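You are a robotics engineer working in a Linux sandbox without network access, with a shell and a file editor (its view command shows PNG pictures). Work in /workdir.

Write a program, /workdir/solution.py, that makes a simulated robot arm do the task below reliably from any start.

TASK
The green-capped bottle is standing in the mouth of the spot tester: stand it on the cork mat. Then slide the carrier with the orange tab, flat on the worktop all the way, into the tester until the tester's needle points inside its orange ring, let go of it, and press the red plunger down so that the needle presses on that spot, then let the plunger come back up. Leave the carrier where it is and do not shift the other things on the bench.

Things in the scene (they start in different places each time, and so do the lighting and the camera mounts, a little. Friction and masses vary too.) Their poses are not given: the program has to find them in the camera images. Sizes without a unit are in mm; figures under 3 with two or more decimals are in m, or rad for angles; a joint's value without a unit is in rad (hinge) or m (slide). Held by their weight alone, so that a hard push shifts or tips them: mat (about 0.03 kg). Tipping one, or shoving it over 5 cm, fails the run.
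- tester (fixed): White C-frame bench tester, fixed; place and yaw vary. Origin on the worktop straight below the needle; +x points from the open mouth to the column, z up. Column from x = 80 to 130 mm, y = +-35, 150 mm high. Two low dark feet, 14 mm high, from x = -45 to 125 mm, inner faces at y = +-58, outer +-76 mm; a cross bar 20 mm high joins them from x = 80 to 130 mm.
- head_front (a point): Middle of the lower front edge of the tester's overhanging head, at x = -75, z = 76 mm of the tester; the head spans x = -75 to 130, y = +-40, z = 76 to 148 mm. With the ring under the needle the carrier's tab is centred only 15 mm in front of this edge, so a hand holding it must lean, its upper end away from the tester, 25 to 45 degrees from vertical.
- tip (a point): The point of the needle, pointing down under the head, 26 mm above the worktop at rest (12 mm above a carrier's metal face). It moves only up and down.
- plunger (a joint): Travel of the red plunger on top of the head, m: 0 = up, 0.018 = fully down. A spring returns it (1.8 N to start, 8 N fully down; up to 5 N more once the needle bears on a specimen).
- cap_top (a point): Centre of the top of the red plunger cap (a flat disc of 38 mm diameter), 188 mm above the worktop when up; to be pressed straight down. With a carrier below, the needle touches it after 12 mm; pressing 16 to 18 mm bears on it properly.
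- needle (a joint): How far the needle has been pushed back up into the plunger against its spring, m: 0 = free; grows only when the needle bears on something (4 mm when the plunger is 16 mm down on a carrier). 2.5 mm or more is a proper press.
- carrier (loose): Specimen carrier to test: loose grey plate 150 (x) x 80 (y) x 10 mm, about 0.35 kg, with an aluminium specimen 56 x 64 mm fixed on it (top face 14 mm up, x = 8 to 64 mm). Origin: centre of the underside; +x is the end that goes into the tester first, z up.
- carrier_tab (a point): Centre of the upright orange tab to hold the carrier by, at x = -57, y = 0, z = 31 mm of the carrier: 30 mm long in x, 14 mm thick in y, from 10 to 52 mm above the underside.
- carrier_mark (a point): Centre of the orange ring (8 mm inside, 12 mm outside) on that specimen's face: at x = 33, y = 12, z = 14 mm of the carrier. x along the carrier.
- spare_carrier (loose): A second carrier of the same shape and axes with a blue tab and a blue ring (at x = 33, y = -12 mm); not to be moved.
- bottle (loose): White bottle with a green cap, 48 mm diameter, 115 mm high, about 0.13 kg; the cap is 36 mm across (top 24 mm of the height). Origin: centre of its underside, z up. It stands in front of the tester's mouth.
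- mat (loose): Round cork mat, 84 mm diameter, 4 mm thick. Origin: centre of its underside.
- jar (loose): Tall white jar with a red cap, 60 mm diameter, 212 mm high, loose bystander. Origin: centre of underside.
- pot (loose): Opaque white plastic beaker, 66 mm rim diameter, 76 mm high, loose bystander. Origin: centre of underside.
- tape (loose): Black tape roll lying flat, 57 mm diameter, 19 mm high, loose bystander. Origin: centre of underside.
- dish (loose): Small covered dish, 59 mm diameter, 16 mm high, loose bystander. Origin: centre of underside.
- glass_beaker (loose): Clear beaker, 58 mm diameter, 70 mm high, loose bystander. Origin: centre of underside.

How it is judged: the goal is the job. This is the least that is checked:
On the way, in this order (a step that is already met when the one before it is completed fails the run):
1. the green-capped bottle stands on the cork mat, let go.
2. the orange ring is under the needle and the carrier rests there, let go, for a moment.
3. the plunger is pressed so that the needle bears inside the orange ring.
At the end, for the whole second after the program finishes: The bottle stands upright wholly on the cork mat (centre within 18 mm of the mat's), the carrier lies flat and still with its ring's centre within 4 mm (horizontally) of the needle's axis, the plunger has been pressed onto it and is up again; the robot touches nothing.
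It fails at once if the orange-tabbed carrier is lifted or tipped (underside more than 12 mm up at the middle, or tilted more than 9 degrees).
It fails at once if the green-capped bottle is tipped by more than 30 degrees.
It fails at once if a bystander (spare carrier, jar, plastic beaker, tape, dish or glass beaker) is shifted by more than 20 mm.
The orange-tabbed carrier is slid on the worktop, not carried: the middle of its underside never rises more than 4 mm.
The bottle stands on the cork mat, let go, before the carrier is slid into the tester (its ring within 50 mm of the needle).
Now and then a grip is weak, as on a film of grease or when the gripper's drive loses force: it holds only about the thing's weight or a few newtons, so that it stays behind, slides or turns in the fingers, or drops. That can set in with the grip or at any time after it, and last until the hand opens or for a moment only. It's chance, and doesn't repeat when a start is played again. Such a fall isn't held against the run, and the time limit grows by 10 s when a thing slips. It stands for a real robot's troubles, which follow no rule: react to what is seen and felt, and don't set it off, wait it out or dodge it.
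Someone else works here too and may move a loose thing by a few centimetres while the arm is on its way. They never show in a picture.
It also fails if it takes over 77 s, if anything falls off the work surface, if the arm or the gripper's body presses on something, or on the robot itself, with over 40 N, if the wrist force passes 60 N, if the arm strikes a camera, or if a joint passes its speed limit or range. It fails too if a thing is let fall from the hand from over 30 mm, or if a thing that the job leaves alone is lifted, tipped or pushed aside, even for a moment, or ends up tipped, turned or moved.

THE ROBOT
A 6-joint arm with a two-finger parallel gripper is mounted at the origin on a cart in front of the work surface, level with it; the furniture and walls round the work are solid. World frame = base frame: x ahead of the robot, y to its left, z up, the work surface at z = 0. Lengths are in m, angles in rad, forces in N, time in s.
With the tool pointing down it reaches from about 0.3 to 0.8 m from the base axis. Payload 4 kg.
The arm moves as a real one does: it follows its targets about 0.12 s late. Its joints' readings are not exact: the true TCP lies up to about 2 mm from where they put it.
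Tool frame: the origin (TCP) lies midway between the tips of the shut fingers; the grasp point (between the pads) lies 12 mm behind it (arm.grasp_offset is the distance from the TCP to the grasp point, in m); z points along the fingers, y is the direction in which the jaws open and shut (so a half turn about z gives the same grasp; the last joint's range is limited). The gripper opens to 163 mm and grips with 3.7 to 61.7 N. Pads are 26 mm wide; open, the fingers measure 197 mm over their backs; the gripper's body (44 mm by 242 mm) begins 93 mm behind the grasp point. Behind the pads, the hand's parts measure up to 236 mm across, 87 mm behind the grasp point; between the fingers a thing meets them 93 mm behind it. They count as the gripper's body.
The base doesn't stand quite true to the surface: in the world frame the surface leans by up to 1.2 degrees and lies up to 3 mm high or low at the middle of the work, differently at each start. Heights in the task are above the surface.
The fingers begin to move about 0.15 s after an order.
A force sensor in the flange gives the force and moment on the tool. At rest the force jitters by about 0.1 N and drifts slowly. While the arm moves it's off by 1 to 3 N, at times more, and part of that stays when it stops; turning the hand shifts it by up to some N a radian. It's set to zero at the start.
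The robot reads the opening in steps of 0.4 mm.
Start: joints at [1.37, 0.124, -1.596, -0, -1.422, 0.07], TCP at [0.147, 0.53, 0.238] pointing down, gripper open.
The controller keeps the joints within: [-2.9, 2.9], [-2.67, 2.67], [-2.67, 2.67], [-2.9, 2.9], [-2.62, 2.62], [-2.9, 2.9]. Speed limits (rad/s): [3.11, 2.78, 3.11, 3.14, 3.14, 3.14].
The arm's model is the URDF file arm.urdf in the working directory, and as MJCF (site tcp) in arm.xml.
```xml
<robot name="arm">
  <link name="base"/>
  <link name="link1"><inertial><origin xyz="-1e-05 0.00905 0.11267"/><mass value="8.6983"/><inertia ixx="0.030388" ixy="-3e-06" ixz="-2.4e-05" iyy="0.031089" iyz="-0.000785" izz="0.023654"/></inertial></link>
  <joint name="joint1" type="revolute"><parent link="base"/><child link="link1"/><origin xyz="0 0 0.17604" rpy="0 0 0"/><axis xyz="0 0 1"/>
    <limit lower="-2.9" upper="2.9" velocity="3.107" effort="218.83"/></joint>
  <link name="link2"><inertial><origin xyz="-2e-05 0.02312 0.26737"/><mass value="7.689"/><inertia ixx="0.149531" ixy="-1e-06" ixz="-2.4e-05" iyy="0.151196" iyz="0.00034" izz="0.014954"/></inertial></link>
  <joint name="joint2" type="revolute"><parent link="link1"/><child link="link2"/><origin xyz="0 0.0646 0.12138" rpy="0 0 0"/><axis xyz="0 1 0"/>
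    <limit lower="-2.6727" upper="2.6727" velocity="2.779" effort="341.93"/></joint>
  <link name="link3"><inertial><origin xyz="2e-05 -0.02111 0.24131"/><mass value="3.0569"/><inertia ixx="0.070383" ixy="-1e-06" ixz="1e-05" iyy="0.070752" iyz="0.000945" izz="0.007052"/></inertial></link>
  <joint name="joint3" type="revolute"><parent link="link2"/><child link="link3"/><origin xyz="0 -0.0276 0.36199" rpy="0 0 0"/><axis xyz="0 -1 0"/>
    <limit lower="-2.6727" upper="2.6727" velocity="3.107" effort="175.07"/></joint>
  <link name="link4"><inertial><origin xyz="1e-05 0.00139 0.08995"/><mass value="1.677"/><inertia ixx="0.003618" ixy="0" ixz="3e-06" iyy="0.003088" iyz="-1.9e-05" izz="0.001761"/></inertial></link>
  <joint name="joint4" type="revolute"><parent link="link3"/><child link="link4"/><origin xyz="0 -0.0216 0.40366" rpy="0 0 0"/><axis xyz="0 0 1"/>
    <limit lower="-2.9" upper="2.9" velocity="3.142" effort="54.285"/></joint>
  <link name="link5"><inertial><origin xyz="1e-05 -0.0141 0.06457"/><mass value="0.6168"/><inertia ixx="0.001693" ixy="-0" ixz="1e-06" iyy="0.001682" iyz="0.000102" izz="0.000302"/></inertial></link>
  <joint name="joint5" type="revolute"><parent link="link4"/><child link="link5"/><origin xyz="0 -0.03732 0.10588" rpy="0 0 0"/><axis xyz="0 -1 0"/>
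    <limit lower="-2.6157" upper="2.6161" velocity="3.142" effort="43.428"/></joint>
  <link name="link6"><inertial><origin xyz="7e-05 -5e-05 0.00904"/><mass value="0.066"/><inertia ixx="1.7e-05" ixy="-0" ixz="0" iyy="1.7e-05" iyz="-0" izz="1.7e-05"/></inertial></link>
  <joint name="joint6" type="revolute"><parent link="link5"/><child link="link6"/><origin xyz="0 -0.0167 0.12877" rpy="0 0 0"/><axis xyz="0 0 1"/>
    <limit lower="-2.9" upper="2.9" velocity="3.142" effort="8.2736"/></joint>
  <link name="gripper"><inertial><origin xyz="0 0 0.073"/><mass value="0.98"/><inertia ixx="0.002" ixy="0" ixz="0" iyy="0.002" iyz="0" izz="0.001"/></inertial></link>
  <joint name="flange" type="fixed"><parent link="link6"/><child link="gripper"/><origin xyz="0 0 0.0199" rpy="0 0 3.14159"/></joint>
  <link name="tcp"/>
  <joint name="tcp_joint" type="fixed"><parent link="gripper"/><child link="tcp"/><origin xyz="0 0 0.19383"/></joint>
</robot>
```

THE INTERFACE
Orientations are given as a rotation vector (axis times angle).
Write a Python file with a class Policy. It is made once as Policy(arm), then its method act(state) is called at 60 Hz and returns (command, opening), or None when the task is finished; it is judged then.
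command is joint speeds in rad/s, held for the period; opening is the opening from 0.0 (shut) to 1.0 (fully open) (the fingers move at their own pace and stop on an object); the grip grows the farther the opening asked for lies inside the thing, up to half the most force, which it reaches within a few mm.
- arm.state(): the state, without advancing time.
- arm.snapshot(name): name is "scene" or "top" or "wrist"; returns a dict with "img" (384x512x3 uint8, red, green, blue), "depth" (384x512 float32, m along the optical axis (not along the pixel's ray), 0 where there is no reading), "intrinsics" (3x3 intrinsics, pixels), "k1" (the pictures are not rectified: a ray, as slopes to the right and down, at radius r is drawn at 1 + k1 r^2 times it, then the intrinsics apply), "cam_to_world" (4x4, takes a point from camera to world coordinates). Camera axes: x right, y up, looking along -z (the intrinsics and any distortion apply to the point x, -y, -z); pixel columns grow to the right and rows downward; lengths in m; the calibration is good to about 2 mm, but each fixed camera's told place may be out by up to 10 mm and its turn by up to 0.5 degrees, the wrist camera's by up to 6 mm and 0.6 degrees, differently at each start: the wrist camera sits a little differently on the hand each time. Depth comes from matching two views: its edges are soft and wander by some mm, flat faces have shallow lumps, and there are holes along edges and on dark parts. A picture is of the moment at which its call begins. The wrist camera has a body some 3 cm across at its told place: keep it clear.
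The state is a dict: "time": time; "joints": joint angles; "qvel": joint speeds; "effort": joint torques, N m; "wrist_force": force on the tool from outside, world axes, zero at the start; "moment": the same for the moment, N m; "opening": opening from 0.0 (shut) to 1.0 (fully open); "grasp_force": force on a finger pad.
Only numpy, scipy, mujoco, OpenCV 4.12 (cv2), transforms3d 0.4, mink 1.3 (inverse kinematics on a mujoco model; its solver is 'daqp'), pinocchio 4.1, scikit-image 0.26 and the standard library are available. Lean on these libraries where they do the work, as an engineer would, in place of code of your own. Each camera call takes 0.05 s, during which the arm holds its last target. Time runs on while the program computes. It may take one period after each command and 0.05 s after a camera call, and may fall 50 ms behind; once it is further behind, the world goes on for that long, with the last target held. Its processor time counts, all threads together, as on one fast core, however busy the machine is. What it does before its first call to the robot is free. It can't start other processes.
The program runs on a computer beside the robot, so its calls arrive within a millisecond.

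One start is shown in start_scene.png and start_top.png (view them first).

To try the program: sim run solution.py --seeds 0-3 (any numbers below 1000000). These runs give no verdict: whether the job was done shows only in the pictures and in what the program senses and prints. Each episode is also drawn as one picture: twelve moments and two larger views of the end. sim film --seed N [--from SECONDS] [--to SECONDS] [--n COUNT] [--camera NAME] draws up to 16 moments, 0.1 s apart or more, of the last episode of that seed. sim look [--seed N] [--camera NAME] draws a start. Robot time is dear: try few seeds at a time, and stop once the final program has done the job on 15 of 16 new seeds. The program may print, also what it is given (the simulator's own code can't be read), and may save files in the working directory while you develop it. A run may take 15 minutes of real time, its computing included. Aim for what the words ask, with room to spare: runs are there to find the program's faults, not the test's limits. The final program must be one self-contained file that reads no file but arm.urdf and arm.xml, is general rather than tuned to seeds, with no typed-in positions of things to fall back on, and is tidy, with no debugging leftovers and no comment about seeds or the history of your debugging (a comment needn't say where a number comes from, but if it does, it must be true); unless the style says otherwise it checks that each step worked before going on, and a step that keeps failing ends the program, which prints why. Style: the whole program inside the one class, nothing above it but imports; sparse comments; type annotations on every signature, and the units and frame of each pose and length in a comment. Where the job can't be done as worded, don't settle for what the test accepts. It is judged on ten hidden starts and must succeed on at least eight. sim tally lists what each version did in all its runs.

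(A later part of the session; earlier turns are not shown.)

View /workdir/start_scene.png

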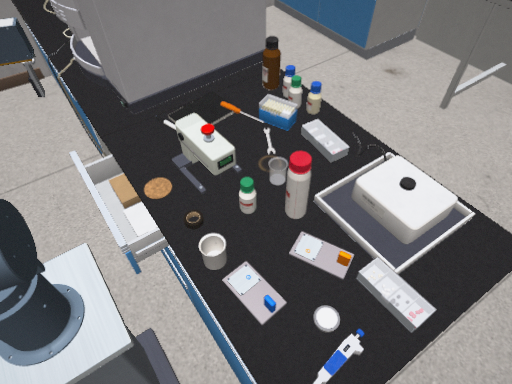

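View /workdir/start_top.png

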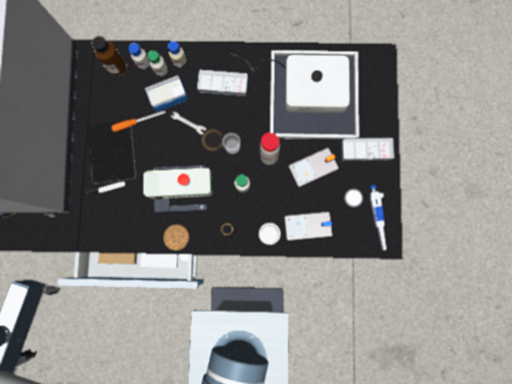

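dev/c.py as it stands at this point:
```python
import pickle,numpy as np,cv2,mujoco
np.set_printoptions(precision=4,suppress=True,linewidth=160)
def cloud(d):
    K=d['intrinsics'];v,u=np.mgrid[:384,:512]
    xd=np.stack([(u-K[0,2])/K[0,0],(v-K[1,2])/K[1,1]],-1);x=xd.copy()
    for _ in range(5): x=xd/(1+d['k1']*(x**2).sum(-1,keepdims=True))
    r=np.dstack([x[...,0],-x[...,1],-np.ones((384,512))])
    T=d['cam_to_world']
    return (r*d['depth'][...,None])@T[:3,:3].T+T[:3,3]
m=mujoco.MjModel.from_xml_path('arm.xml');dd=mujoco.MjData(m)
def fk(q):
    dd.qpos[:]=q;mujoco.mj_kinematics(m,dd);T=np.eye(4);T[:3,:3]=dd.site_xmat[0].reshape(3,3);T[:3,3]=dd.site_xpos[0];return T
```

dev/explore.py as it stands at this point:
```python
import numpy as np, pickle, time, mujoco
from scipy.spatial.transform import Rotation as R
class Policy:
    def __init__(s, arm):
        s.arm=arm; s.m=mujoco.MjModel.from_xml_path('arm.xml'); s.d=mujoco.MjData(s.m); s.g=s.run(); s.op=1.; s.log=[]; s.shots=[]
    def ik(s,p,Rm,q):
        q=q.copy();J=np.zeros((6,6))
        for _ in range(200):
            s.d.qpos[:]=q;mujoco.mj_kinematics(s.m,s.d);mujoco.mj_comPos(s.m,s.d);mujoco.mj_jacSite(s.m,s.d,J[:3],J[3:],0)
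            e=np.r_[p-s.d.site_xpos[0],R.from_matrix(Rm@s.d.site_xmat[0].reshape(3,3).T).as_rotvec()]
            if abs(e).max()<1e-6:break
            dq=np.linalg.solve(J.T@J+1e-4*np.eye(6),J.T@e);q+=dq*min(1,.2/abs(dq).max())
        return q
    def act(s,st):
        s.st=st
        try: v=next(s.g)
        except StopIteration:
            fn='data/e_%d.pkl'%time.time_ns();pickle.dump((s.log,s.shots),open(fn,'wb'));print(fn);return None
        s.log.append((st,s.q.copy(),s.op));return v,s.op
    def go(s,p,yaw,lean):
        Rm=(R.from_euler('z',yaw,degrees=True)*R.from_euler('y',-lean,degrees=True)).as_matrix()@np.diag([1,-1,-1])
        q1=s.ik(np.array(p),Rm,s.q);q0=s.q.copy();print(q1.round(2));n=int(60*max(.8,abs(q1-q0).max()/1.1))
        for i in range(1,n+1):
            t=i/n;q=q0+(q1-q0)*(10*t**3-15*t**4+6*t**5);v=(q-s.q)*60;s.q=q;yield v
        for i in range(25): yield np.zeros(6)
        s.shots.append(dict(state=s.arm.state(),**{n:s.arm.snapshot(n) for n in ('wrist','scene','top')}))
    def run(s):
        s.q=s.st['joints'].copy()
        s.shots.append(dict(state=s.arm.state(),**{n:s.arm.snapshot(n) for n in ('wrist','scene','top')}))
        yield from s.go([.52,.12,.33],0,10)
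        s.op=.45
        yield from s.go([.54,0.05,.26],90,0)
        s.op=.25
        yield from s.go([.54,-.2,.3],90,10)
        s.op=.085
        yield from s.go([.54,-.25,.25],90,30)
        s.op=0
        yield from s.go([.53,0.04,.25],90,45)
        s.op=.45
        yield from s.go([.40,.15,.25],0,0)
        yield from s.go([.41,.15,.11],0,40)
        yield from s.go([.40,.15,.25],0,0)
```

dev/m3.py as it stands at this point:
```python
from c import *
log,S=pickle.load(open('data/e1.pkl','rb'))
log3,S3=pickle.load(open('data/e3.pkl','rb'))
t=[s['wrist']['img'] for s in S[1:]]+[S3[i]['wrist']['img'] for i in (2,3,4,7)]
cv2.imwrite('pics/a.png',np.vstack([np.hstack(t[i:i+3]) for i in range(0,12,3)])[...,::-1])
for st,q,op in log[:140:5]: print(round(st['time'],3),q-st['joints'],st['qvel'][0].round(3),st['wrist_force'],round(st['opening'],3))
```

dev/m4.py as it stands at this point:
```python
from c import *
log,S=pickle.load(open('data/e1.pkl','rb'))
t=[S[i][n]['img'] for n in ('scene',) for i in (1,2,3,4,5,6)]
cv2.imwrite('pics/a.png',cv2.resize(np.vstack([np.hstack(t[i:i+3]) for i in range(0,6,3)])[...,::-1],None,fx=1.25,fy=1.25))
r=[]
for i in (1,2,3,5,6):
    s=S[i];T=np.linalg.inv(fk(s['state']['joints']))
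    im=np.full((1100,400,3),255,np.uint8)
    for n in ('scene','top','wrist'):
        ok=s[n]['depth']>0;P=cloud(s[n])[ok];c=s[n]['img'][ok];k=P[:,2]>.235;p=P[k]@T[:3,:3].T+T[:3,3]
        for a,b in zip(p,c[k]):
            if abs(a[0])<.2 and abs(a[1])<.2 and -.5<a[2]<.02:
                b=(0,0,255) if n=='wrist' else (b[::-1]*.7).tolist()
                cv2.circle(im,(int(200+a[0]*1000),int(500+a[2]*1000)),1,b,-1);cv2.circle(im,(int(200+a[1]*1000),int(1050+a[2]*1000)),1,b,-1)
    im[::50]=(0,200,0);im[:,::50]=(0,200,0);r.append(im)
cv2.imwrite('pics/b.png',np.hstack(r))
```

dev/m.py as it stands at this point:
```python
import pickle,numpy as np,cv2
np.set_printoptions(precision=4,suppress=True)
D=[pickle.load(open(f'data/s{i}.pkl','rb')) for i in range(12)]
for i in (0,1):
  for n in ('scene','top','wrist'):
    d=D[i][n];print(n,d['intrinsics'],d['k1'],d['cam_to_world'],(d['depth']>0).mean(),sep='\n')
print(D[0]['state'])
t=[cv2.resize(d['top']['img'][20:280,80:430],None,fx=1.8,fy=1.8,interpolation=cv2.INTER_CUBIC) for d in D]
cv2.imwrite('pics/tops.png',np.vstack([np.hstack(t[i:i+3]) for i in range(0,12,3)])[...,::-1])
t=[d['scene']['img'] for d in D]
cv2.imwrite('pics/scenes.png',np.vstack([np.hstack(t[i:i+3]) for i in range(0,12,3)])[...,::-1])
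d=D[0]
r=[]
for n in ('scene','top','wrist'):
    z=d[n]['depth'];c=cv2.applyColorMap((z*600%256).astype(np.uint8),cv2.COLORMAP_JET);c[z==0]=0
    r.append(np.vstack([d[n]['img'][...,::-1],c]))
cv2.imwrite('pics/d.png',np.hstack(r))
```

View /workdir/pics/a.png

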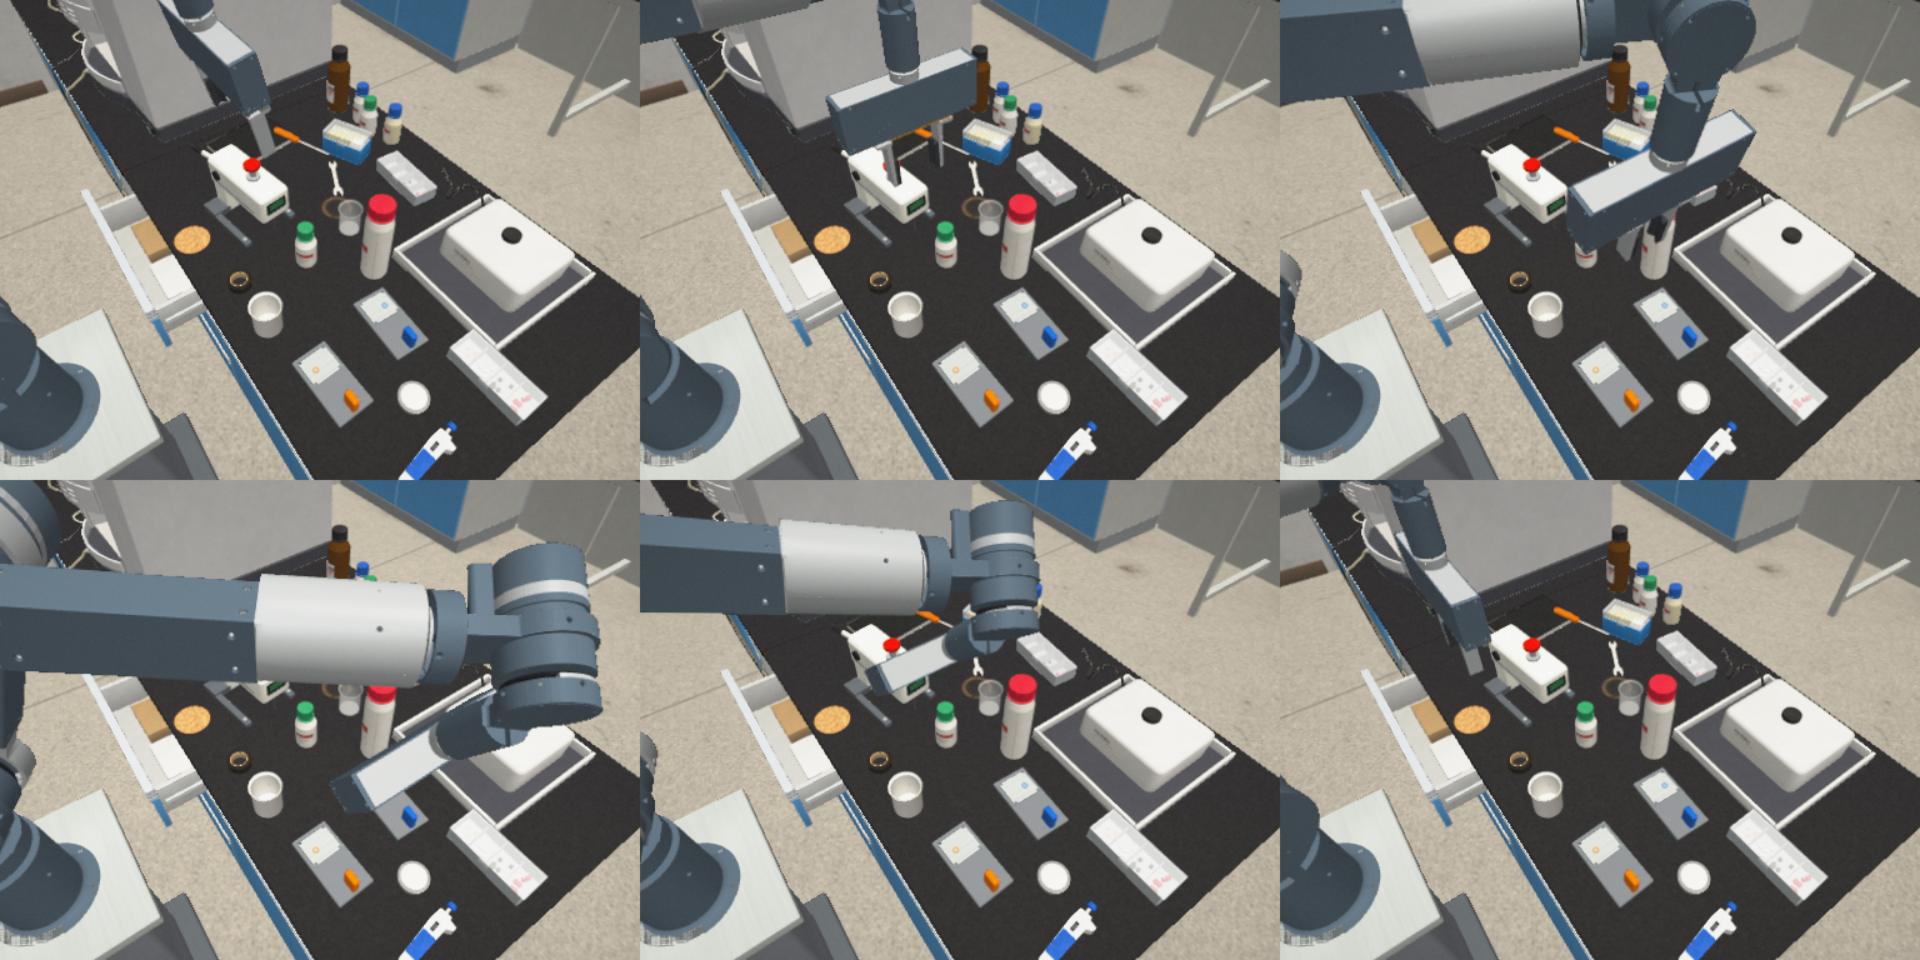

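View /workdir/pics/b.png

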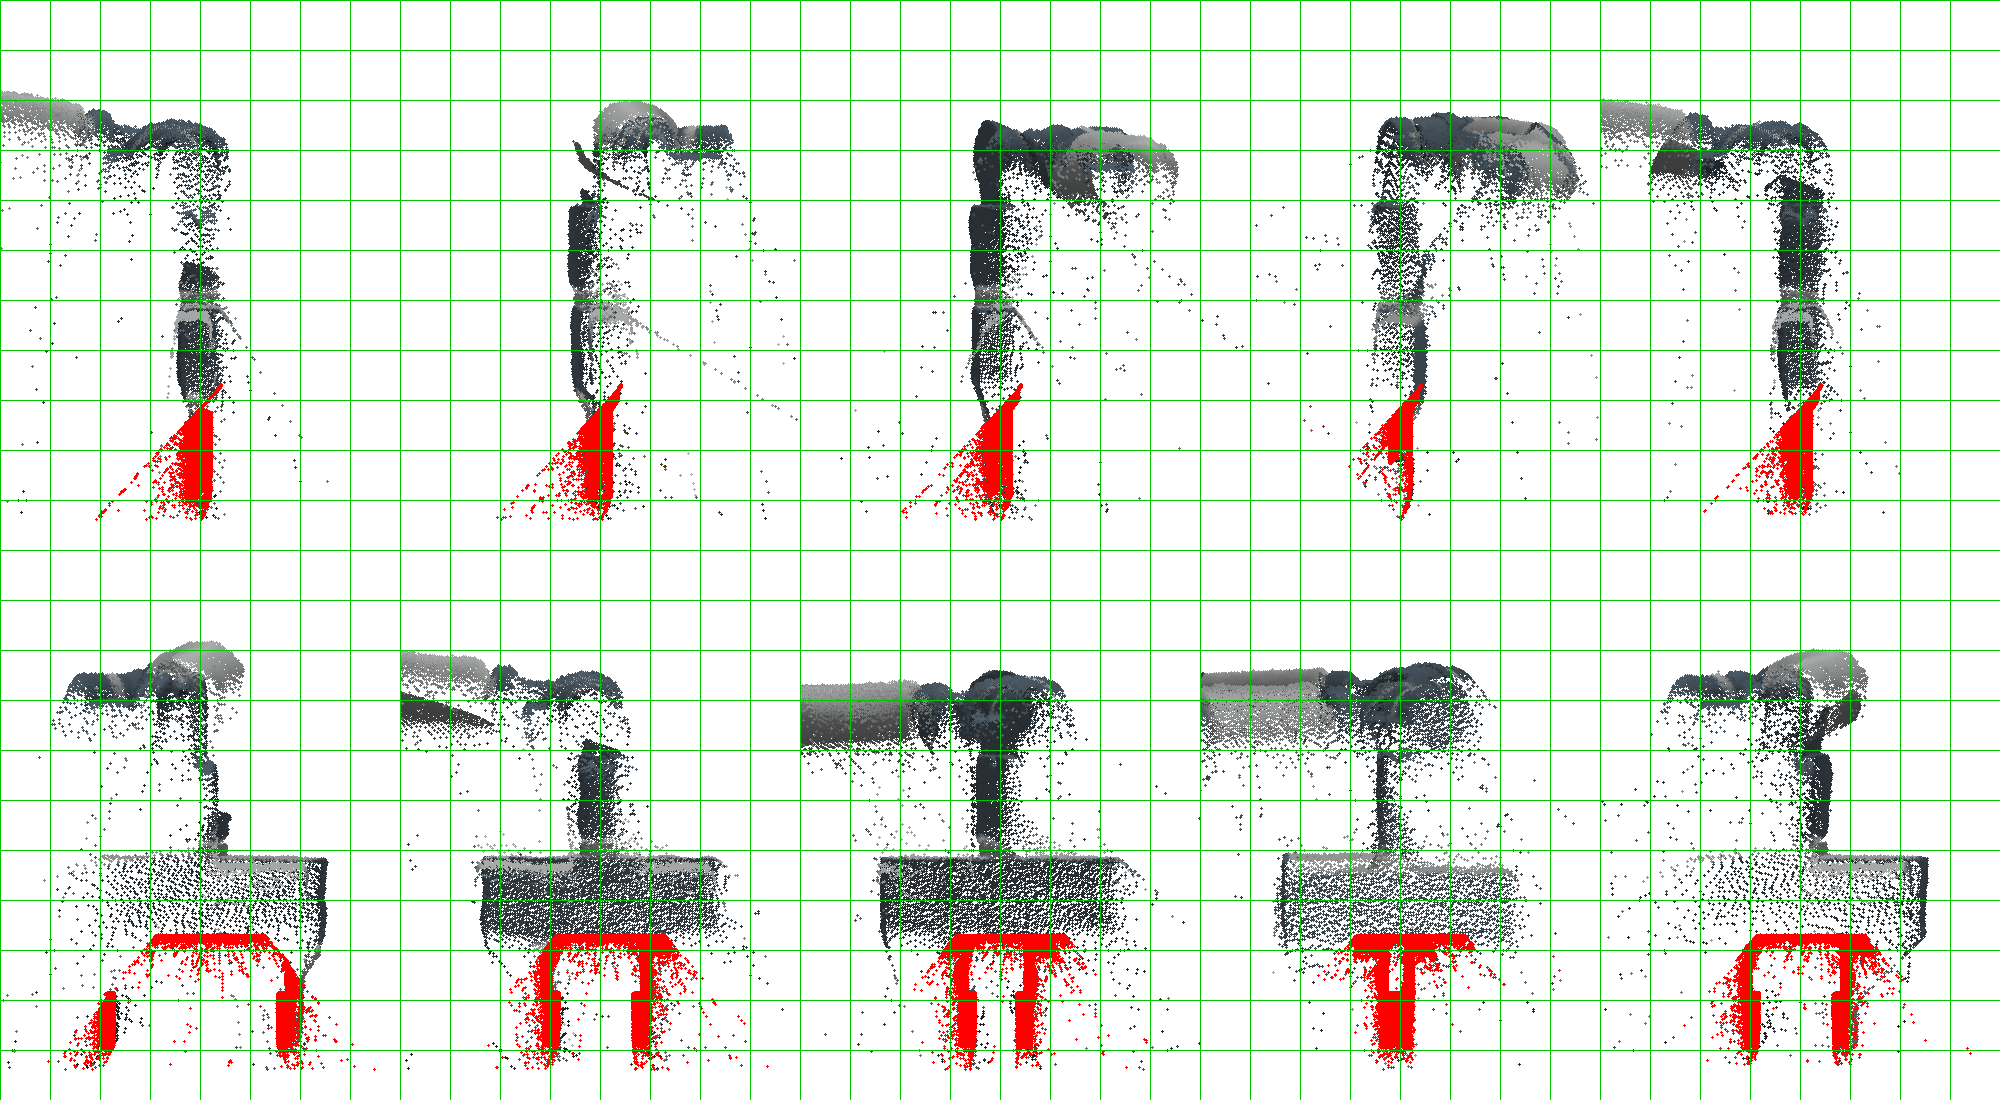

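```bash
cd /workdir; python - <<'E'
s=open('dev/explore.py').read()
s=s[:s.index("        yield from s.go([.52")]+'''        yield from s.go([.52,.12,.30],0,12)
        s.op=.7
        yield from s.go([.63,.15,.26],0,-22)
        yield from s.go([.63,.15,.08],0,-22)
        yield from s.go([.63,.15,.05],0,-22)
        yield from s.go([.63,.15,.26],0,-22)
        yield from s.go([.54,.03,.27],90,12)
        yield from s.go([.54,-.12,.3],90,12)
        yield from s.go([.54,-.27,.27],90,5)
'''
open('dev/explore.py','w').write(s)
E
sim run dev/explore.py --seeds 8-8; mv data/e_* data/e8.pkl
cat > dev/m3.py <<'E'
from c import *
log,S=pickle.load(open('data/e8.pkl','rb'))
t=[];h=[]
for i in (1,3,4,6,7,8):
    d=S[i]['wrist'];t.append(d['img'][...,::-1]);P=cloud(d);ok=d['depth']>0
    k=ok&(abs(P[...,2])<.02)
    for _ in range(5):
        p=P[k];c=np.linalg.lstsq(np.c_[p[:,:2]-[.5,0],np.ones(len(p))],p[:,2],rcond=None)[0];H=P[...,2]-(P[...,:2]-[.5,0])@c[:2]-c[2];k=ok&(abs(H)<.004)
    print(c,H[k].std(),(np.linalg.inv(fk(S[i]['state']['joints']))@d['cam_to_world'])[:3,3])
    im=cv2.applyColorMap(np.clip((H+.005)*255/.03,0,255).astype(np.uint8),cv2.COLORMAP_JET);im[~ok]=0;h.append(im)
cv2.imwrite('pics/a.png',np.vstack([np.hstack(t[:3]),np.hstack(h[:3]),np.hstack(t[3:]),np.hstack(h[3:])]))
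cv2.imwrite('pics/b.png',cv2.resize(np.hstack([t[1][170:330,180:330],t[2][170:330,180:330]]),None,fx=5,fy=5,interpolation=0))
E
python dev/m3.py
```

View /workdir/pics/a.png

View /workdir/pics/b.png

```text
seed 8: ran (13.55 s)
  peaks (forces smoothed over 0.04 s; joint_speed as a share of its limit): {'wrist_N': 3.97, 'joint_speed': 0.67}; upsets: ['mat was moved 16 mm at 3.8 s']
  printed:
    [ 0.34 -0.13 -1.75 -0.07 -1.32  0.35]
    [ 0.24  0.82 -0.68  0.1  -2.02  0.27]
    [ 0.24  0.88 -0.94  0.09 -1.7   0.24]
    [ 0.24  0.91 -0.95  0.09 -1.65  0.24]
    [ 0.24  0.82 -0.68  0.1  -2.02  0.27]
    [-0.01  0.09 -1.56  0.21 -1.49 -1.59]
    [-0.27  0.17 -1.41  0.2  -1.61 -1.84]
    [-0.44  0.3  -1.32  0.08 -1.55 -2.02]
    data/e_1799188359270608368.pkl
seed 8 drawn, picture: /workdir/pics/film_15_8.png
1 run
[-0.0074 -0.0061 -0.0002] 0.0011923497189318768 [ 0.0787  0.0119 -0.1729]
[-0.0038 -0.0049  0.0004] 0.0011823861944095361 [ 0.0787  0.0119 -0.1729]
[-0.0007 -0.0079  0.0006] 0.0013389917543467327 [ 0.0787  0.0119 -0.1729]
[-0.0012 -0.0034 -0.0008] 0.0010678385146608033 [ 0.0787  0.0119 -0.1729]
[ 0.0016 -0.0051 -0.0011] 0.0013837220385540024 [ 0.0787  0.0119 -0.1729]
[ 0.005  -0.0024 -0.0008] 0.0016755728819484838 [ 0.0787  0.0119 -0.1729]
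```

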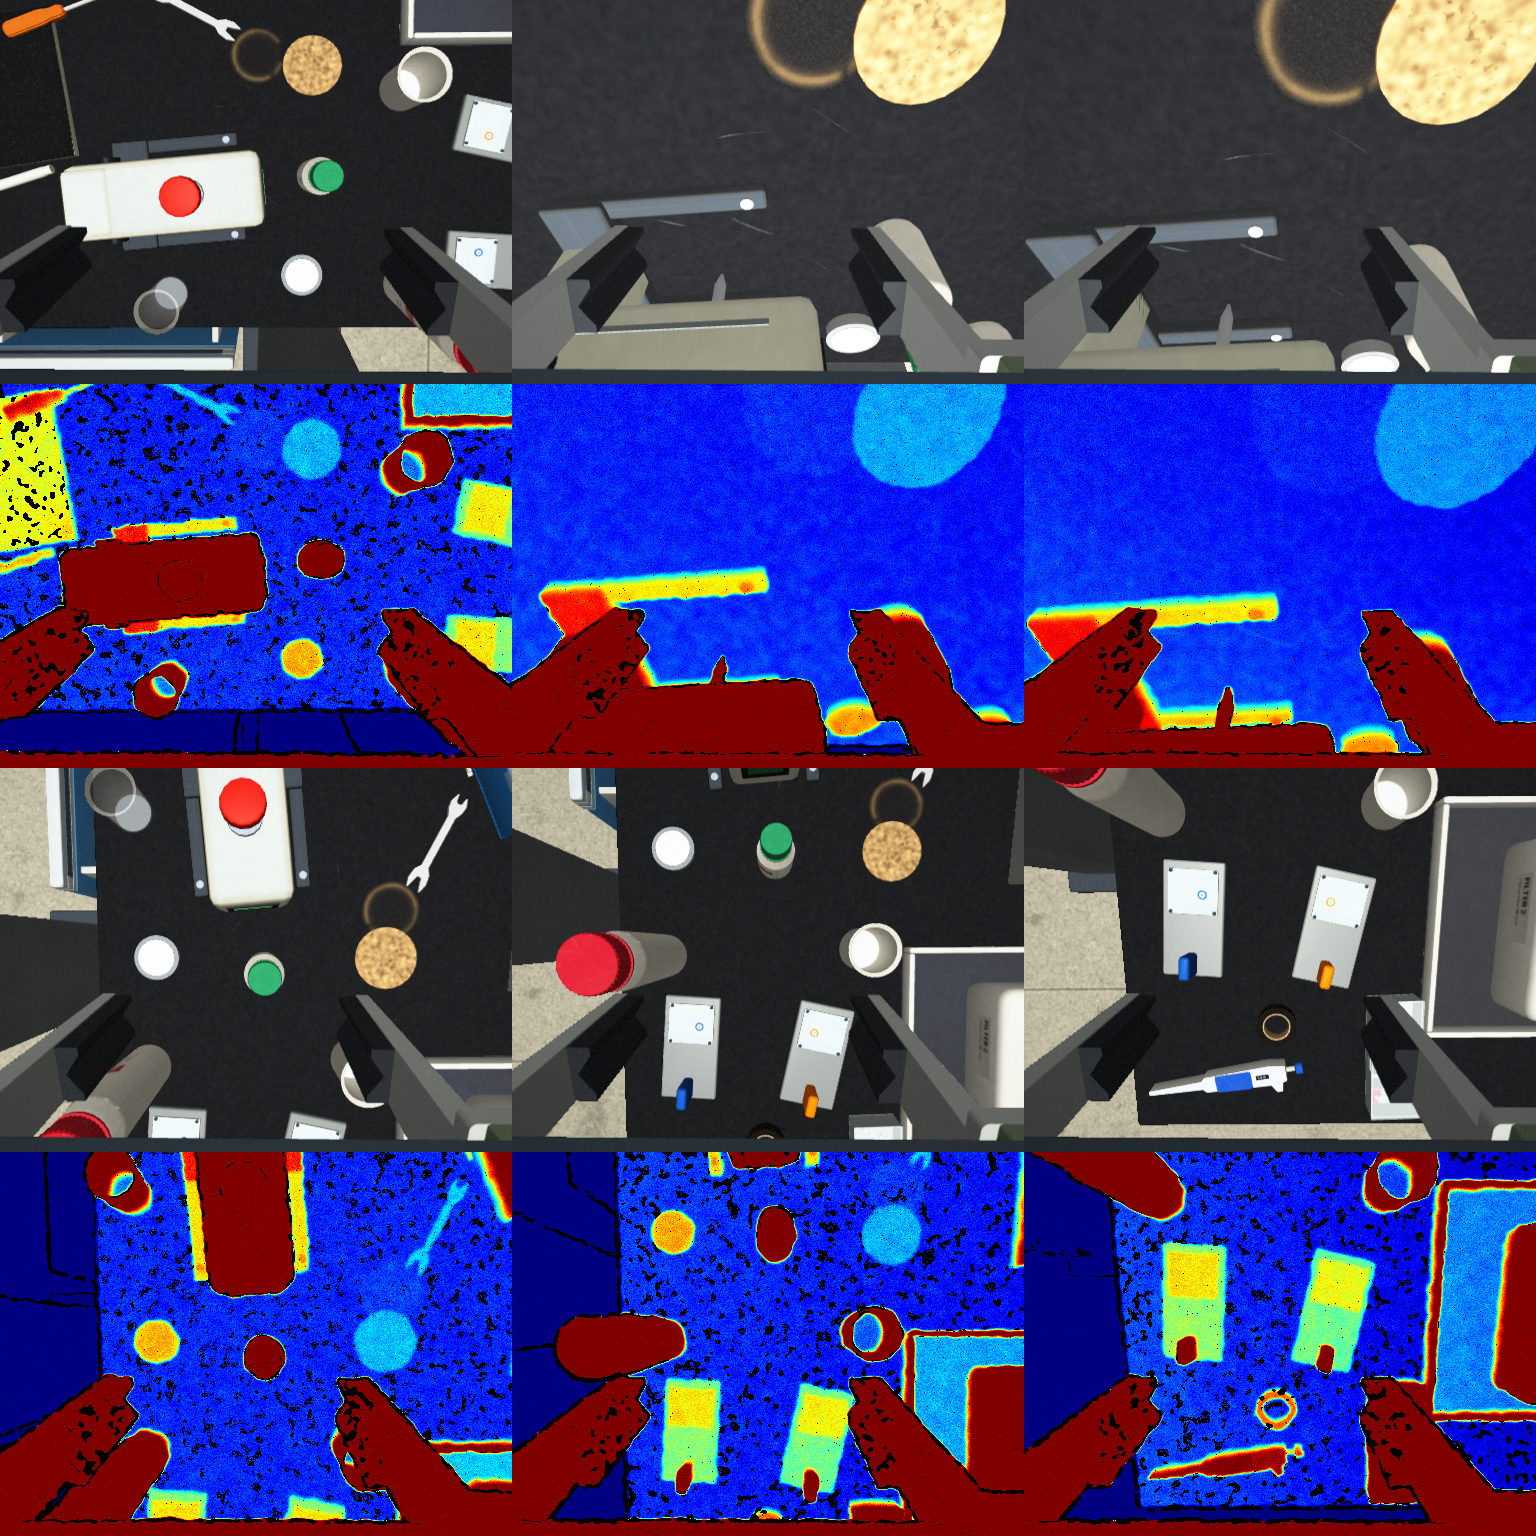

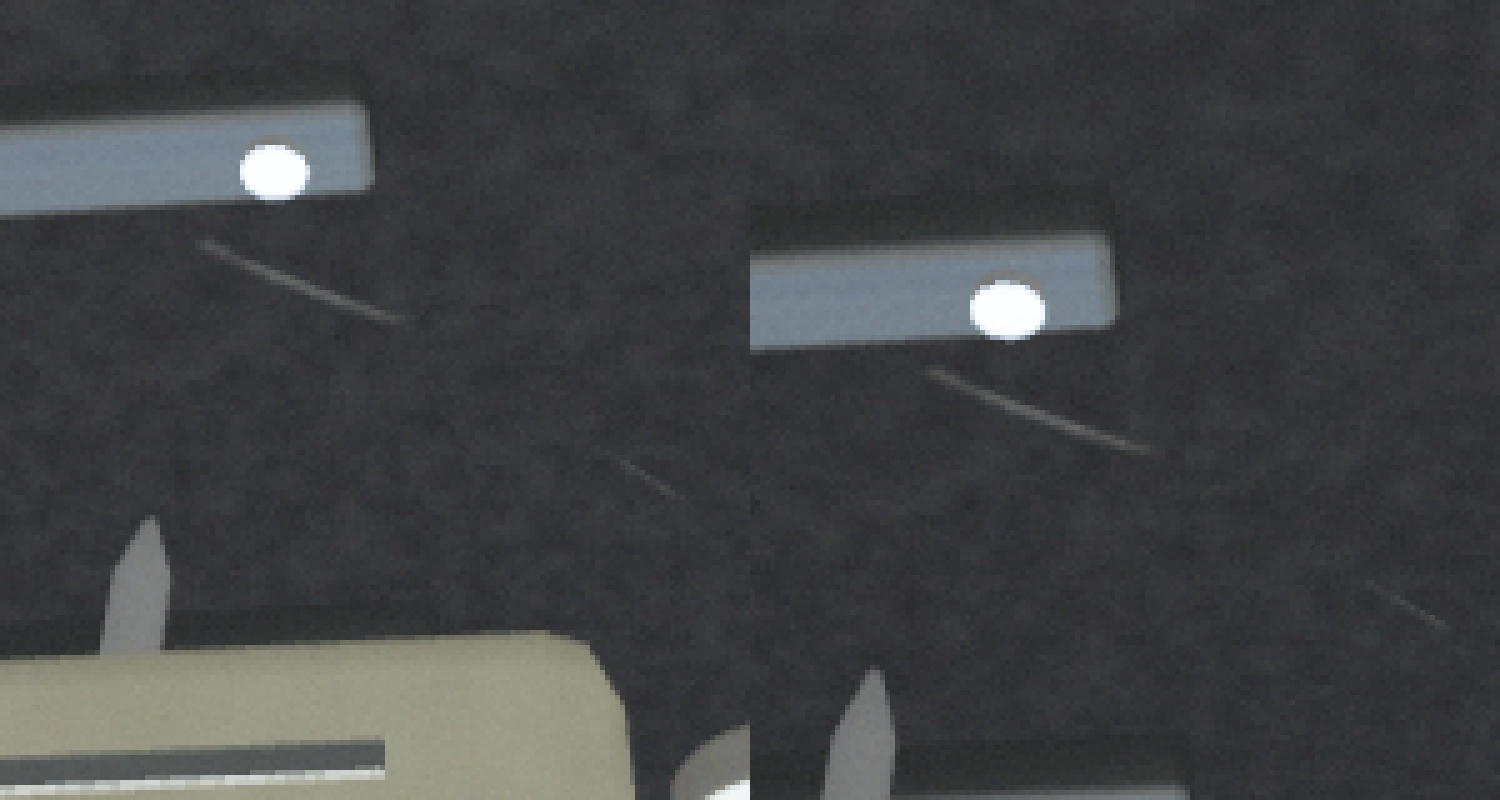

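```bash
cd /workdir; cat > solution.py <<'E'
from itertools import product
from types import SimpleNamespace
from typing import Any, Callable, Generator, Optional, Sequence

import cv2
import mink
import mujoco
import numpy as np
from scipy import ndimage
from scipy.optimize import least_squares
from scipy.spatial.transform import Rotation
from skimage.graph import MCP_Geometric
from skimage.measure import find_contours


class Policy:
    """Stands the bottle on the mat, slides the carrier under the needle, presses the plunger.

    Units are m, rad, N and s. Unless a comment says otherwise, places are in the bench frame:
    the base frame tilted and raised so that z = 0 is the worktop. A "pose" is (x, y, yaw) of a
    thing on the worktop. A "hand" is (x, y, z, yaw, lean) of the TCP: yaw is the heading of the
    camera's side, and a positive lean takes the hand's upper end away from that heading.
    """

    Steps = Generator[np.ndarray, None, Any]  # yields joint speeds, rad/s

    DT = 1 / 60  # s
    TIME_LIMIT = 77.0  # s
    TRIES = 4
    STROKE = 0.163  # m between the open pads
    TRAVEL_Z = 0.26  # m, bench frame: TCP height that clears everything in the work area
    LEAN = np.radians(27)  # of the hand that takes the carrier under the head

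    CAP_Z = 0.188  # m, tester frame
    TIP_Z = 0.026  # m, tester frame
    SCREWS = np.array([[-0.033, 0.067, 0.016], [-0.033, -0.067, 0.016]])  # m, tester frame
    TESTER_BOXES = np.array([  # m, tester frame: lowest and highest corner
        [[-0.075, -0.042, 0.076], [0.130, 0.042, 0.148]],
        [[0.070, -0.050, 0.076], [0.130, 0.050, 0.148]],
        [[0.080, -0.035, 0.000], [0.130, 0.035, 0.150]],
        [[-0.019, -0.019, 0.148], [0.019, 0.019, 0.188]],
        [[-0.045, 0.058, 0.000], [0.125, 0.076, 0.014]],
        [[-0.045, -0.076, 0.000], [0.125, -0.058, 0.014]],
        [[0.080, -0.076, 0.000], [0.130, 0.076, 0.020]]])
    RING = np.array([0.033, 0.012, 0.014])  # m, carrier frame
    TAB_BOX = np.array([[-0.072, -0.007, 0.010], [-0.042, 0.007, 0.052]])  # m, carrier frame
    PLATE_BOX = np.array([[-0.075, -0.040, 0.0], [0.075, 0.040, 0.014]])  # m, carrier frame
    TAB_GRIP = np.array([-0.058, 0.0, 0.034])  # m, carrier frame: the grasp point
    BOTTLE_HEIGHT, BOTTLE_RADIUS = 0.115, 0.024  # m
    BOTTLE_GRIP_Z = 0.042  # m, bottle frame: height of the TCP
    MAT_HEIGHT, MAT_RADIUS = 0.004, 0.042  # m
    BOTTLE_GAP, TAB_GAP = 0.078, 0.040  # m between the pads on the way to a grip
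    SEAT_TOLERANCE = 0.002  # m between the ring's centre and the needle's axis

    MAP_ORIGIN = np.array([0.1, -0.75, 0.006])  # m, bench frame
    MAP_CELL = np.array([0.003, 0.003, 0.01])  # m
    MAP_SHAPE = (310, 470, 28)
    FAR = 0.04  # m: clearances are capped at this

    def __init__(self, arm: Any) -> None:
        cv2.setNumThreads(1)
        self.arm = arm
        self.model = mujoco.MjModel.from_xml_path("arm.xml")
        self.model.jnt_range[:] *= 0.99
        self.config = mink.Configuration(self.model)
        self.ik_task = mink.FrameTask("tcp", "site", position_cost=1.0, orientation_cost=0.3)
        self.ik_limits = [mink.ConfigurationLimit(self.model)]
        self.bench = np.eye(4)  # m, bench frame to base frame
        self.mount_fix = np.eye(4)  # m, true to told wrist camera frame
        self.depth_fix = np.zeros(4)
        self.rays: dict[str, np.ndarray] = {}
        self.sightings: list[SimpleNamespace] = []
        self.tester = np.zeros(3)  # pose
        self.outline = np.zeros((0, 2))  # m, bench frame: the worktop's edge
        self.field = np.zeros(self.MAP_SHAPE, np.float32)  # m from each map cell to an obstacle
        self.gap = self.STROKE  # m, asked for between the pads
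        self.state = arm.state()
        self.target = np.array(self.state["joints"], float)  # rad
        self.steps = self.run()

    def act(self, state: dict) -> Optional[tuple[np.ndarray, float]]:
        self.state = state
        try:
            speeds = next(self.steps)
        except StopIteration:
            return None
        except RuntimeError as reason:
            self.say(f"giving up: {reason}")
            return None
        self.target = self.target + speeds * self.DT
        return speeds, self.gap / self.STROKE

    def say(self, text: str) -> None:
        print(f"[{self.state['time']:5.1f} s] {text}")

    # ---------------------------------------------------------------- the job

    def run(self) -> Steps:
        tab = self.overview()  # m, bench frame
        views = yield from self.study_tester()
        mat = yield from self.clear_bottle(views)  # m, bench frame
        yield from self.seat_carrier(tab, mat)
        yield from self.press_plunger()
        self.say("done")

    def overview(self) -> np.ndarray:
        """Places the tester roughly with a fixed camera; returns the orange tab's rough (x, y)."""
        tester = tab = None
        for name in ("top", "scene") * 2:
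            view = self.look(name)
            if tester is None:
                tester = self.find_tester(view)
                self.outline = self.worktop_outline(view)
            if tab is None:
                tab = self.find_tab(view)
            if tester is not None and tab is not None:
                self.tester = tester
                return tab.top[:2]
        raise RuntimeError("the fixed cameras do not show the tester and the orange tab")

    def study_tester(self) -> Steps:
        """Sees the tester from three sides, which also calibrates the wrist camera."""
        above = self.place(self.tester, [-0.04, 0, 0])  # m, bench frame
        yield from self.travel(self.viewpoint(above, self.outward(), 0.30))
        first = self.look()
        tester = self.find_tester(first)
        if tester is None:
            raise RuntimeError("the wrist camera does not show the tester")
        self.tester = tester
        self.calibrate(first)
        self.build_map([first])
        self.calibrate((yield from self.look_under_head()))
        self.gap = self.STROKE
        mouth = self.place(self.tester, [-0.11, 0, 0])  # m, bench frame
        yield from self.travel(self.viewpoint(mouth, self.tester[2], 0.29))
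        last = self.look()
        misfit = self.calibrate(last)  # pixels
        if sum(len(sighting.ids) for sighting in self.sightings) < 5 or misfit > 1.5:
            raise RuntimeError("the views of the tester do not agree")
        return [first, last]

    def clear_bottle(self, views: list[SimpleNamespace]) -> Steps:
        """Stands the bottle on the mat; returns the mat's (x, y)."""
        bottle, mat = self.place(self.tester, [-0.075, 0, 0])[:2], None  # m, bench frame
        for view in views:
            bottle = self.either(self.find_bottle(view, bottle, 0.2), bottle)
            mat = self.either(self.find_mat(view), mat)
        if mat is None:
            raise RuntimeError("the cork mat is not in sight")
        for attempt in range(self.TRIES + 1):
            bottle = self.find_bottle(views[-1], bottle, 0.2)
            if bottle is None:
                raise RuntimeError("no upright green-capped bottle is in sight")
            mat = self.either(self.find_mat(views[-1], mat), mat)
            miss = np.linalg.norm(bottle - mat)  # m
            if miss < 0.012:
                self.say(f"the bottle stands {miss * 1000:.1f} mm from the mat's centre")
                return mat
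            if attempt == self.TRIES:
                break
            self.build_map(views, skip=self.is_bottle)
            route = self.plan_carry(bottle, mat)
            if (yield from self.grip_bottle(bottle, route[0, 2])):
                mat = yield from self.carry_bottle(route, mat)
            yield from self.release(self.BOTTLE_GAP)
            hand = self.hand()
            bottle = hand[:2]
            yield from self.move([np.r_[bottle, 0.17, hand[3:]]], 0.25)
            views = views + [self.look()]
        raise RuntimeError("the bottle could not be stood on the mat")

    def grip_bottle(self, bottle: np.ndarray, yaw: float) -> Steps:
        """Grips the body of the bottle at (x, y); returns whether it is held."""
        self.gap = self.BOTTLE_GAP
        yield from self.travel(np.r_[bottle, self.BOTTLE_HEIGHT + 0.025, yaw, 0])
        seen = self.find_bottle(self.look(), bottle, 0.008)
        if seen is None:
            return False
        down = [np.r_[seen, z, yaw, 0] for z in (self.BOTTLE_HEIGHT, self.BOTTLE_GRIP_Z)]
        if not (yield from self.move(down, 0.13, self.bump_guard(15))):
            return False
        return (yield from self.grip(2 * self.BOTTLE_RADIUS))

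    def carry_bottle(self, route: np.ndarray, mat: np.ndarray) -> Steps:
        """Carries the bottle along the poses and sets it down; returns the mat's latest (x, y)."""
        gripped = self.in_hand(self.look(), "green")  # m, tool frame
        if gripped is None:
            return mat
        lost = self.grip_guard()
        lift = self.lift_for(route)  # m
        hand = self.hand()
        leg = [np.r_[hand[:2], self.BOTTLE_GRIP_Z + lift, hand[3:]]]
        slip = np.zeros(3)  # m, tool frame
        for _ in range(12):
            held = yield from self.move(leg, 0.14, lost)
            view = self.look()
            now = self.in_hand(view, "green")
            slip = slip if now is None else now - gripped
            if not held or now is None or np.linalg.norm(slip) > 0.004:
                self.say("the bottle slipped: setting it down")
                break
            hand = self.hand()
            seen = self.find_mat(view, mat)
            moved = seen is not None and np.linalg.norm(seen - mat) > 0.006
            mat = self.either(seen, mat)
            if moved:
                route = self.plan_carry(hand[:2], mat, hand[3])
                lift = max(lift, self.lift_for(route))
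            elif len(route) == 0:
                break
            part, route = self.next_leg(route, 0.10)
            leg = [np.r_[p[:2], self.BOTTLE_GRIP_Z + lift, p[2], 0] for p in [hand[[0, 1, 3]], *part]]
        yield from self.set_bottle_down(slip, mat)
        return mat

    def set_bottle_down(self, slip: np.ndarray, mat: np.ndarray) -> Steps:
        """Lowers the bottle until it is felt to stand; slip is its cap's shift, m, tool frame."""
        hand = self.hand()
        tilt = np.arctan2(slip[0], self.BOTTLE_HEIGHT - self.BOTTLE_GRIP_Z - self.arm.grasp_offset)
        hand[4] = tilt if abs(tilt) > 0.05 else 0.0
        on_mat = np.linalg.norm(hand[:2] - mat) < self.MAT_RADIUS + self.BOTTLE_RADIUS
        touch = self.BOTTLE_GRIP_Z + max(slip[2], 0) + self.MAT_HEIGHT * on_mat  # m, TCP height
        for z, speed, force in ((touch + 0.003, 0.05, 8), (touch - 0.002, 0.008, 2.5)):
            hand[2] = min(hand[2], z)
            if not (yield from self.move([hand], speed, self.bump_guard(force))):
                return

    def seat_carrier(self, tab: np.ndarray, mat: np.ndarray) -> Steps:
        """Slides the carrier until its ring is seen under the needle; tab and mat are (x, y)."""
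        self.gap = self.STROKE
        mouth = self.place(self.tester, [-0.075, 0, 0])[:2]  # m, bench frame
        views = []
        for share in (0.3, 0.8):
            yield from self.travel(self.viewpoint(mouth + share * (tab - mouth), self.tester[2], 0.28))
            views.append(self.look())
            self.calibrate(views[-1])
        carrier = self.find_carrier(views[-1])  # pose
        bias = np.zeros(2)  # m, bench frame: where the ring ends up less where it was sent
        for _ in range(2 * self.TRIES):
            if carrier is None:
                raise RuntimeError("the orange-tabbed carrier is not in sight")
            self.build_map(views, skip=self.is_carrier, mat=mat)
            goal = np.r_[self.place(self.tester, -self.RING)[:2] - bias, self.tester[2]]  # pose
            lean, route = self.plan_slide(carrier, goal)
            self.gap = self.TAB_GAP
            yield from self.travel(self.tab_hover(carrier, lean))
            views.append(self.look())
            planned, carrier = carrier, self.find_carrier(views[-1], carrier)
            if carrier is None or self.spacing(np.array([planned, carrier]))[-1] > 0.005:
                self.say("the carrier is not where it was")
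                if carrier is None:
                    carrier = yield from self.search_carrier(planned)
                continue
            carrier, held = yield from self.slide(carrier, lean, route)
            if held and np.allclose(route[-1], goal):
                miss = yield from self.ring_miss()  # m, bench frame
                if miss is not None:
                    self.say(f"the ring is {np.linalg.norm(miss) * 1000:.1f} mm from the needle")
                    if np.linalg.norm(miss) < self.SEAT_TOLERANCE:
                        return
                    if np.linalg.norm(miss) < 0.006:
                        bias = bias + miss
                        continue
                carrier = yield from self.search_carrier(carrier)
            elif not held:
                self.say("the carrier slipped or caught: taking a new grip")
                seen = self.find_carrier(self.look(), carrier)
                carrier = (yield from self.search_carrier(carrier)) if seen is None else seen
        raise RuntimeError("the ring could not be brought under the needle")

    def search_carrier(self, last: np.ndarray) -> Steps:
        """Looks for the carrier from high above its last pose; returns its pose or None."""
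        self.gap = self.STROKE
        yield from self.travel(self.viewpoint(self.place(last, [-0.09, 0, 0]), self.tester[2], 0.26))
        return self.find_carrier(self.look(), last)

    def slide(self, carrier: np.ndarray, lean: float, route: np.ndarray) -> Steps:
        """Grips the tab, follows the poses, lets go; returns the new pose and whether all held."""
        hand = self.tab_hand(carrier, lean)
        entry = np.r_[self.tab_hover(carrier, lean)[:2], hand[2] + 0.025, hand[3:]]
        held = yield from self.move([entry, hand], 0.1, self.bump_guard(15))
        held = held and (yield from self.grip(np.ptp(self.TAB_BOX[:, 1])))
        view = self.look()
        gripped = self.in_hand(view, "orange")  # m, tool frame
        held = held and gripped is not None
        grip = self.TAB_GRIP.copy()  # m, carrier frame
        while held and len(route):
            carrier = self.held_pose(grip)
            ring = self.find_ring(view, self.place(carrier, self.RING), 0.012)
            if ring is not None:
                grip = grip - (self.local(carrier, np.r_[ring, self.RING[2]]) - self.RING)
            part, route = self.next_leg(route, 0.17)
            leg = [self.tab_hand(pose, lean, grip) for pose in part]
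            held = yield from self.move(leg, 0.11, self.grip_guard(25), hug=True)
            view = self.look()
            now = self.in_hand(view, "orange")
            held = held and now is not None and np.linalg.norm(now - gripped) < 0.003
            carrier = self.held_pose(grip)
        yield from self.release(self.TAB_GAP)
        hover = self.tab_hover(self.held_pose(self.TAB_GRIP), lean)
        yield from self.move([np.r_[hover[:2], entry[2], hover[3:]], hover], 0.15)
        return carrier, held

    def ring_miss(self) -> Steps:
        """Returns the ring's (x, y) less the needle's, or None if the ring is not near it."""
        view = yield from self.look_under_head()
        ring = self.find_ring(view, self.tester, 0.02)
        if ring is None:
            return None
        return ring - self.either(self.find_needle(view), self.tester[:2])

    def look_under_head(self) -> Steps:
        """Takes the camera low beside the tester and returns its view of the needle."""
        self.gap = self.BOTTLE_GAP
        hands = []
        for z, turn in product((0.06, 0.085), (0.0, 0.2, -0.2, 0.4)):  # m, rad
            yaw = self.outward() + turn
            hands.append(np.r_[self.place(np.r_[self.tester[:2], yaw], [0.09, 0, z]), yaw, -0.27])
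        room = [min(self.hand_clearance(hand), 0.02) for hand in hands]
        if max(room) < 0.006:
            raise RuntimeError("there is no room to look at the needle")
        yield from self.travel(hands[int(np.argmax(room))])
        return self.look()

    def press_plunger(self) -> Steps:
        self.gap = 0.0
        cap = np.r_[self.tester[:2], self.CAP_Z, self.hand()[3], 0]  # hand
        up = np.array([0, 0, 1.0, 0, 0])
        for _ in range(self.TRIES):
            yield from self.travel(cap + 0.006 * up)
            yield from self.wait(0.15)
            rest = self.state["wrist_force"][2]
            for depth, speed in ((0.013, 0.03), (0.0195, 0.006)):  # m, m/s
                yield from self.move([cap - depth * up], speed, self.press_guard(rest + 11.5))
            force, depth = self.state["wrist_force"][2] - rest, self.CAP_Z - self.hand()[2]
            yield from self.wait(0.4)
            yield from self.move([cap + 0.01 * up], 0.05)
            self.say(f"pressed {depth * 1000:.1f} mm with {force:.1f} N")
            if depth > 0.0145 and force > 9:
                break
        else:
            raise RuntimeError("the needle was not felt to bear on the specimen")
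        yield from self.move([self.viewpoint(self.tester, cap[3], self.TRAVEL_Z)], 0.25)
        caps = [blob.top for blob in self.blobs(self.look(), "red")]
        if not any(np.linalg.norm(top - cap[:3]) < 0.006 for top in caps):
            raise RuntimeError("the plunger is not seen to be up again")

    # ---------------------------------------------------------------- geometry

    @staticmethod
    def either(first: Any, second: Any) -> Any:
        return second if first is None else first

    @staticmethod
    def rigid(shift: Sequence[float], turn: Sequence[float]) -> np.ndarray:
        """4x4 transform from a shift (m) and a rotation vector."""
        matrix = np.eye(4)
        matrix[:3, :3], matrix[:3, 3] = cv2.Rodrigues(np.array(turn, float))[0], shift
        return matrix

    @staticmethod
    def apply(matrix: np.ndarray, points: Any) -> np.ndarray:
        return np.asarray(points) @ matrix[:3, :3].T + matrix[:3, 3]

    def place(self, pose: np.ndarray, points: Any) -> np.ndarray:
        """Takes points (m) from the frame of a thing at the pose to the bench frame."""
        return self.apply(self.rigid([pose[0], pose[1], 0], [0, 0, pose[2]]), points)

    def local(self, pose: np.ndarray, points: np.ndarray) -> np.ndarray:
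        """Takes points (m) from the bench frame to the frame of a thing at the pose."""
        return self.place(np.array([0, 0, -pose[2]]), points - [pose[0], pose[1], 0])

    @staticmethod
    def inside(points: np.ndarray, box: np.ndarray, margin: float) -> np.ndarray:
        """Which points lie within the margin of the box; m, all in one frame."""
        return ((points > box[0] - margin) & (points < box[1] + margin)).all(-1)

    def outward(self) -> float:
        """Heading of the tester's flank that faces away from the robot."""
        return self.tester[2] - np.sign(self.local(self.tester, np.zeros(3))[1]) * np.pi / 2

    def tool(self, hand: np.ndarray) -> np.ndarray:
        """Tool frame to bench frame, m."""
        heading = self.rigid(hand[:3], [0, 0, hand[3]])
        return heading @ self.rigid([0, 0, 0], [0, -hand[4], 0]) @ np.diag([1.0, -1, -1, 1])

    def forward(self, joints: np.ndarray) -> np.ndarray:
        """Tool frame to base frame, m."""
        self.config.update(joints)
        return self.config.get_transform_frame_to_world("tcp", "site").as_matrix()

    def hand(self) -> np.ndarray:
        """The hand at the present joint targets."""
        tool = np.linalg.solve(self.bench, self.forward(self.target))
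        return np.r_[tool[:3, 3], np.arctan2(tool[1, 0], tool[0, 0]), np.arcsin(tool[2, 0])]

    def viewpoint(self, spot: np.ndarray, yaw: float, z: float) -> np.ndarray:
        """The hand at height z whose camera looks down on the spot (x, y)."""
        return np.r_[self.place(np.r_[spot[:2], yaw], [-0.042, 0.012, z]), yaw, 0.2]

    def tab_hand(self, carrier: np.ndarray, lean: float, grip: np.ndarray = TAB_GRIP) -> np.ndarray:
        """The hand whose grasp point is at grip (m, carrier frame) of a carrier at that pose."""
        tcp = grip + self.arm.grasp_offset * np.array([np.sin(lean), 0, -np.cos(lean)])
        return np.r_[self.place(carrier, tcp), carrier[2], lean]

    def tab_hover(self, carrier: np.ndarray, lean: float) -> np.ndarray:
        """The hand above the tab, drawn back so that it can rise past the tester's head."""
        return self.tab_hand(carrier, lean, self.TAB_GRIP + [-0.028 * np.sin(lean), 0, 0.055])

    def held_pose(self, grip: np.ndarray) -> np.ndarray:
        """Pose of a carrier that is held at grip (m, carrier frame)."""
        hand = self.hand()
        offset = self.tab_hand(np.array([0, 0, hand[3]]), hand[4], grip)
        return np.r_[hand[:2] - offset[:2], hand[3]]

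    # ---------------------------------------------------------------- motion

    def inverse(self, hand: np.ndarray, joints: np.ndarray) -> np.ndarray:
        self.ik_task.set_target(mink.SE3.from_matrix(self.bench @ self.tool(hand)))
        self.config.update(joints)
        for _ in range(30):
            if np.abs(self.ik_task.compute_error(self.config)).max() < 3e-5:
                return self.config.q
            step = mink.solve_ik(self.config, [self.ik_task], 1.0, "daqp", 1e-5, limits=self.ik_limits)
            self.config.integrate_inplace(step, 1.0)
        raise RuntimeError(f"the hand cannot reach {np.round(hand, 3)}")

    def trajectory(self, hands: Sequence[np.ndarray], speed: float) -> np.ndarray:
        """Joint targets, one per period, through the hands at up to that speed (m/s)."""
        knots, times, last = [self.target], [0.0], self.hand()
        for hand in hands:
            length = np.linalg.norm(hand[:3] - last[:3])  # m
            count = 1 + int(max(length / 0.025, np.abs(hand[3:] - last[3:]).max() / 0.12))
            for between in np.linspace(last, hand, count + 1)[1:]:
                knots.append(self.inverse(between, knots[-1]))
                turning = (np.abs(knots[-1] - knots[-2]) / [1.4, 1.3, 1.5, 1.8, 1.8, 2.0]).max()  # s
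                times.append(times[-1] + max(length / count / speed, turning, 1e-4))
            last = hand
        window = np.hanning(29 if speed > 0.2 else 21)
        ticks = np.arange(1 - len(window), times[-1] / self.DT + len(window)) * self.DT
        return np.column_stack([np.convolve(np.interp(ticks, times, joint), window / window.sum(), "valid")
                                for joint in np.transpose(knots)])[2:]

    def move(self, hands: Sequence[np.ndarray], speed: float,
             guard: Optional[Callable[[], bool]] = None, hug: bool = False) -> Steps:
        """Goes through the hands at the speed (m/s); returns False if the guard stopped it.

        With hug, the height yields so that what is held keeps pressing lightly on the worktop.
        """
        path = self.trajectory(hands, speed)
        rest = self.state["wrist_force"][2]
        rise = 0.0  # m
        for joints in path:
            if guard is not None and guard():
                yield from self.settle()
                return False
            if hug:
                self.config.update(joints)
                tool_up = self.forward(joints)[2, :3]
                jacobian = self.config.get_frame_jacobian("tcp", "site")
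                excess = self.state["wrist_force"][2] - rest
                excess -= np.clip(excess, -1.5, 4.0)
                rise = np.clip(rise + 0.0002 * excess * self.DT, -0.002, 0.002)
                joints = joints + np.linalg.solve(jacobian, np.r_[tool_up * rise, 0, 0, 0])
            yield (joints - self.target) / self.DT
        yield from self.settle()
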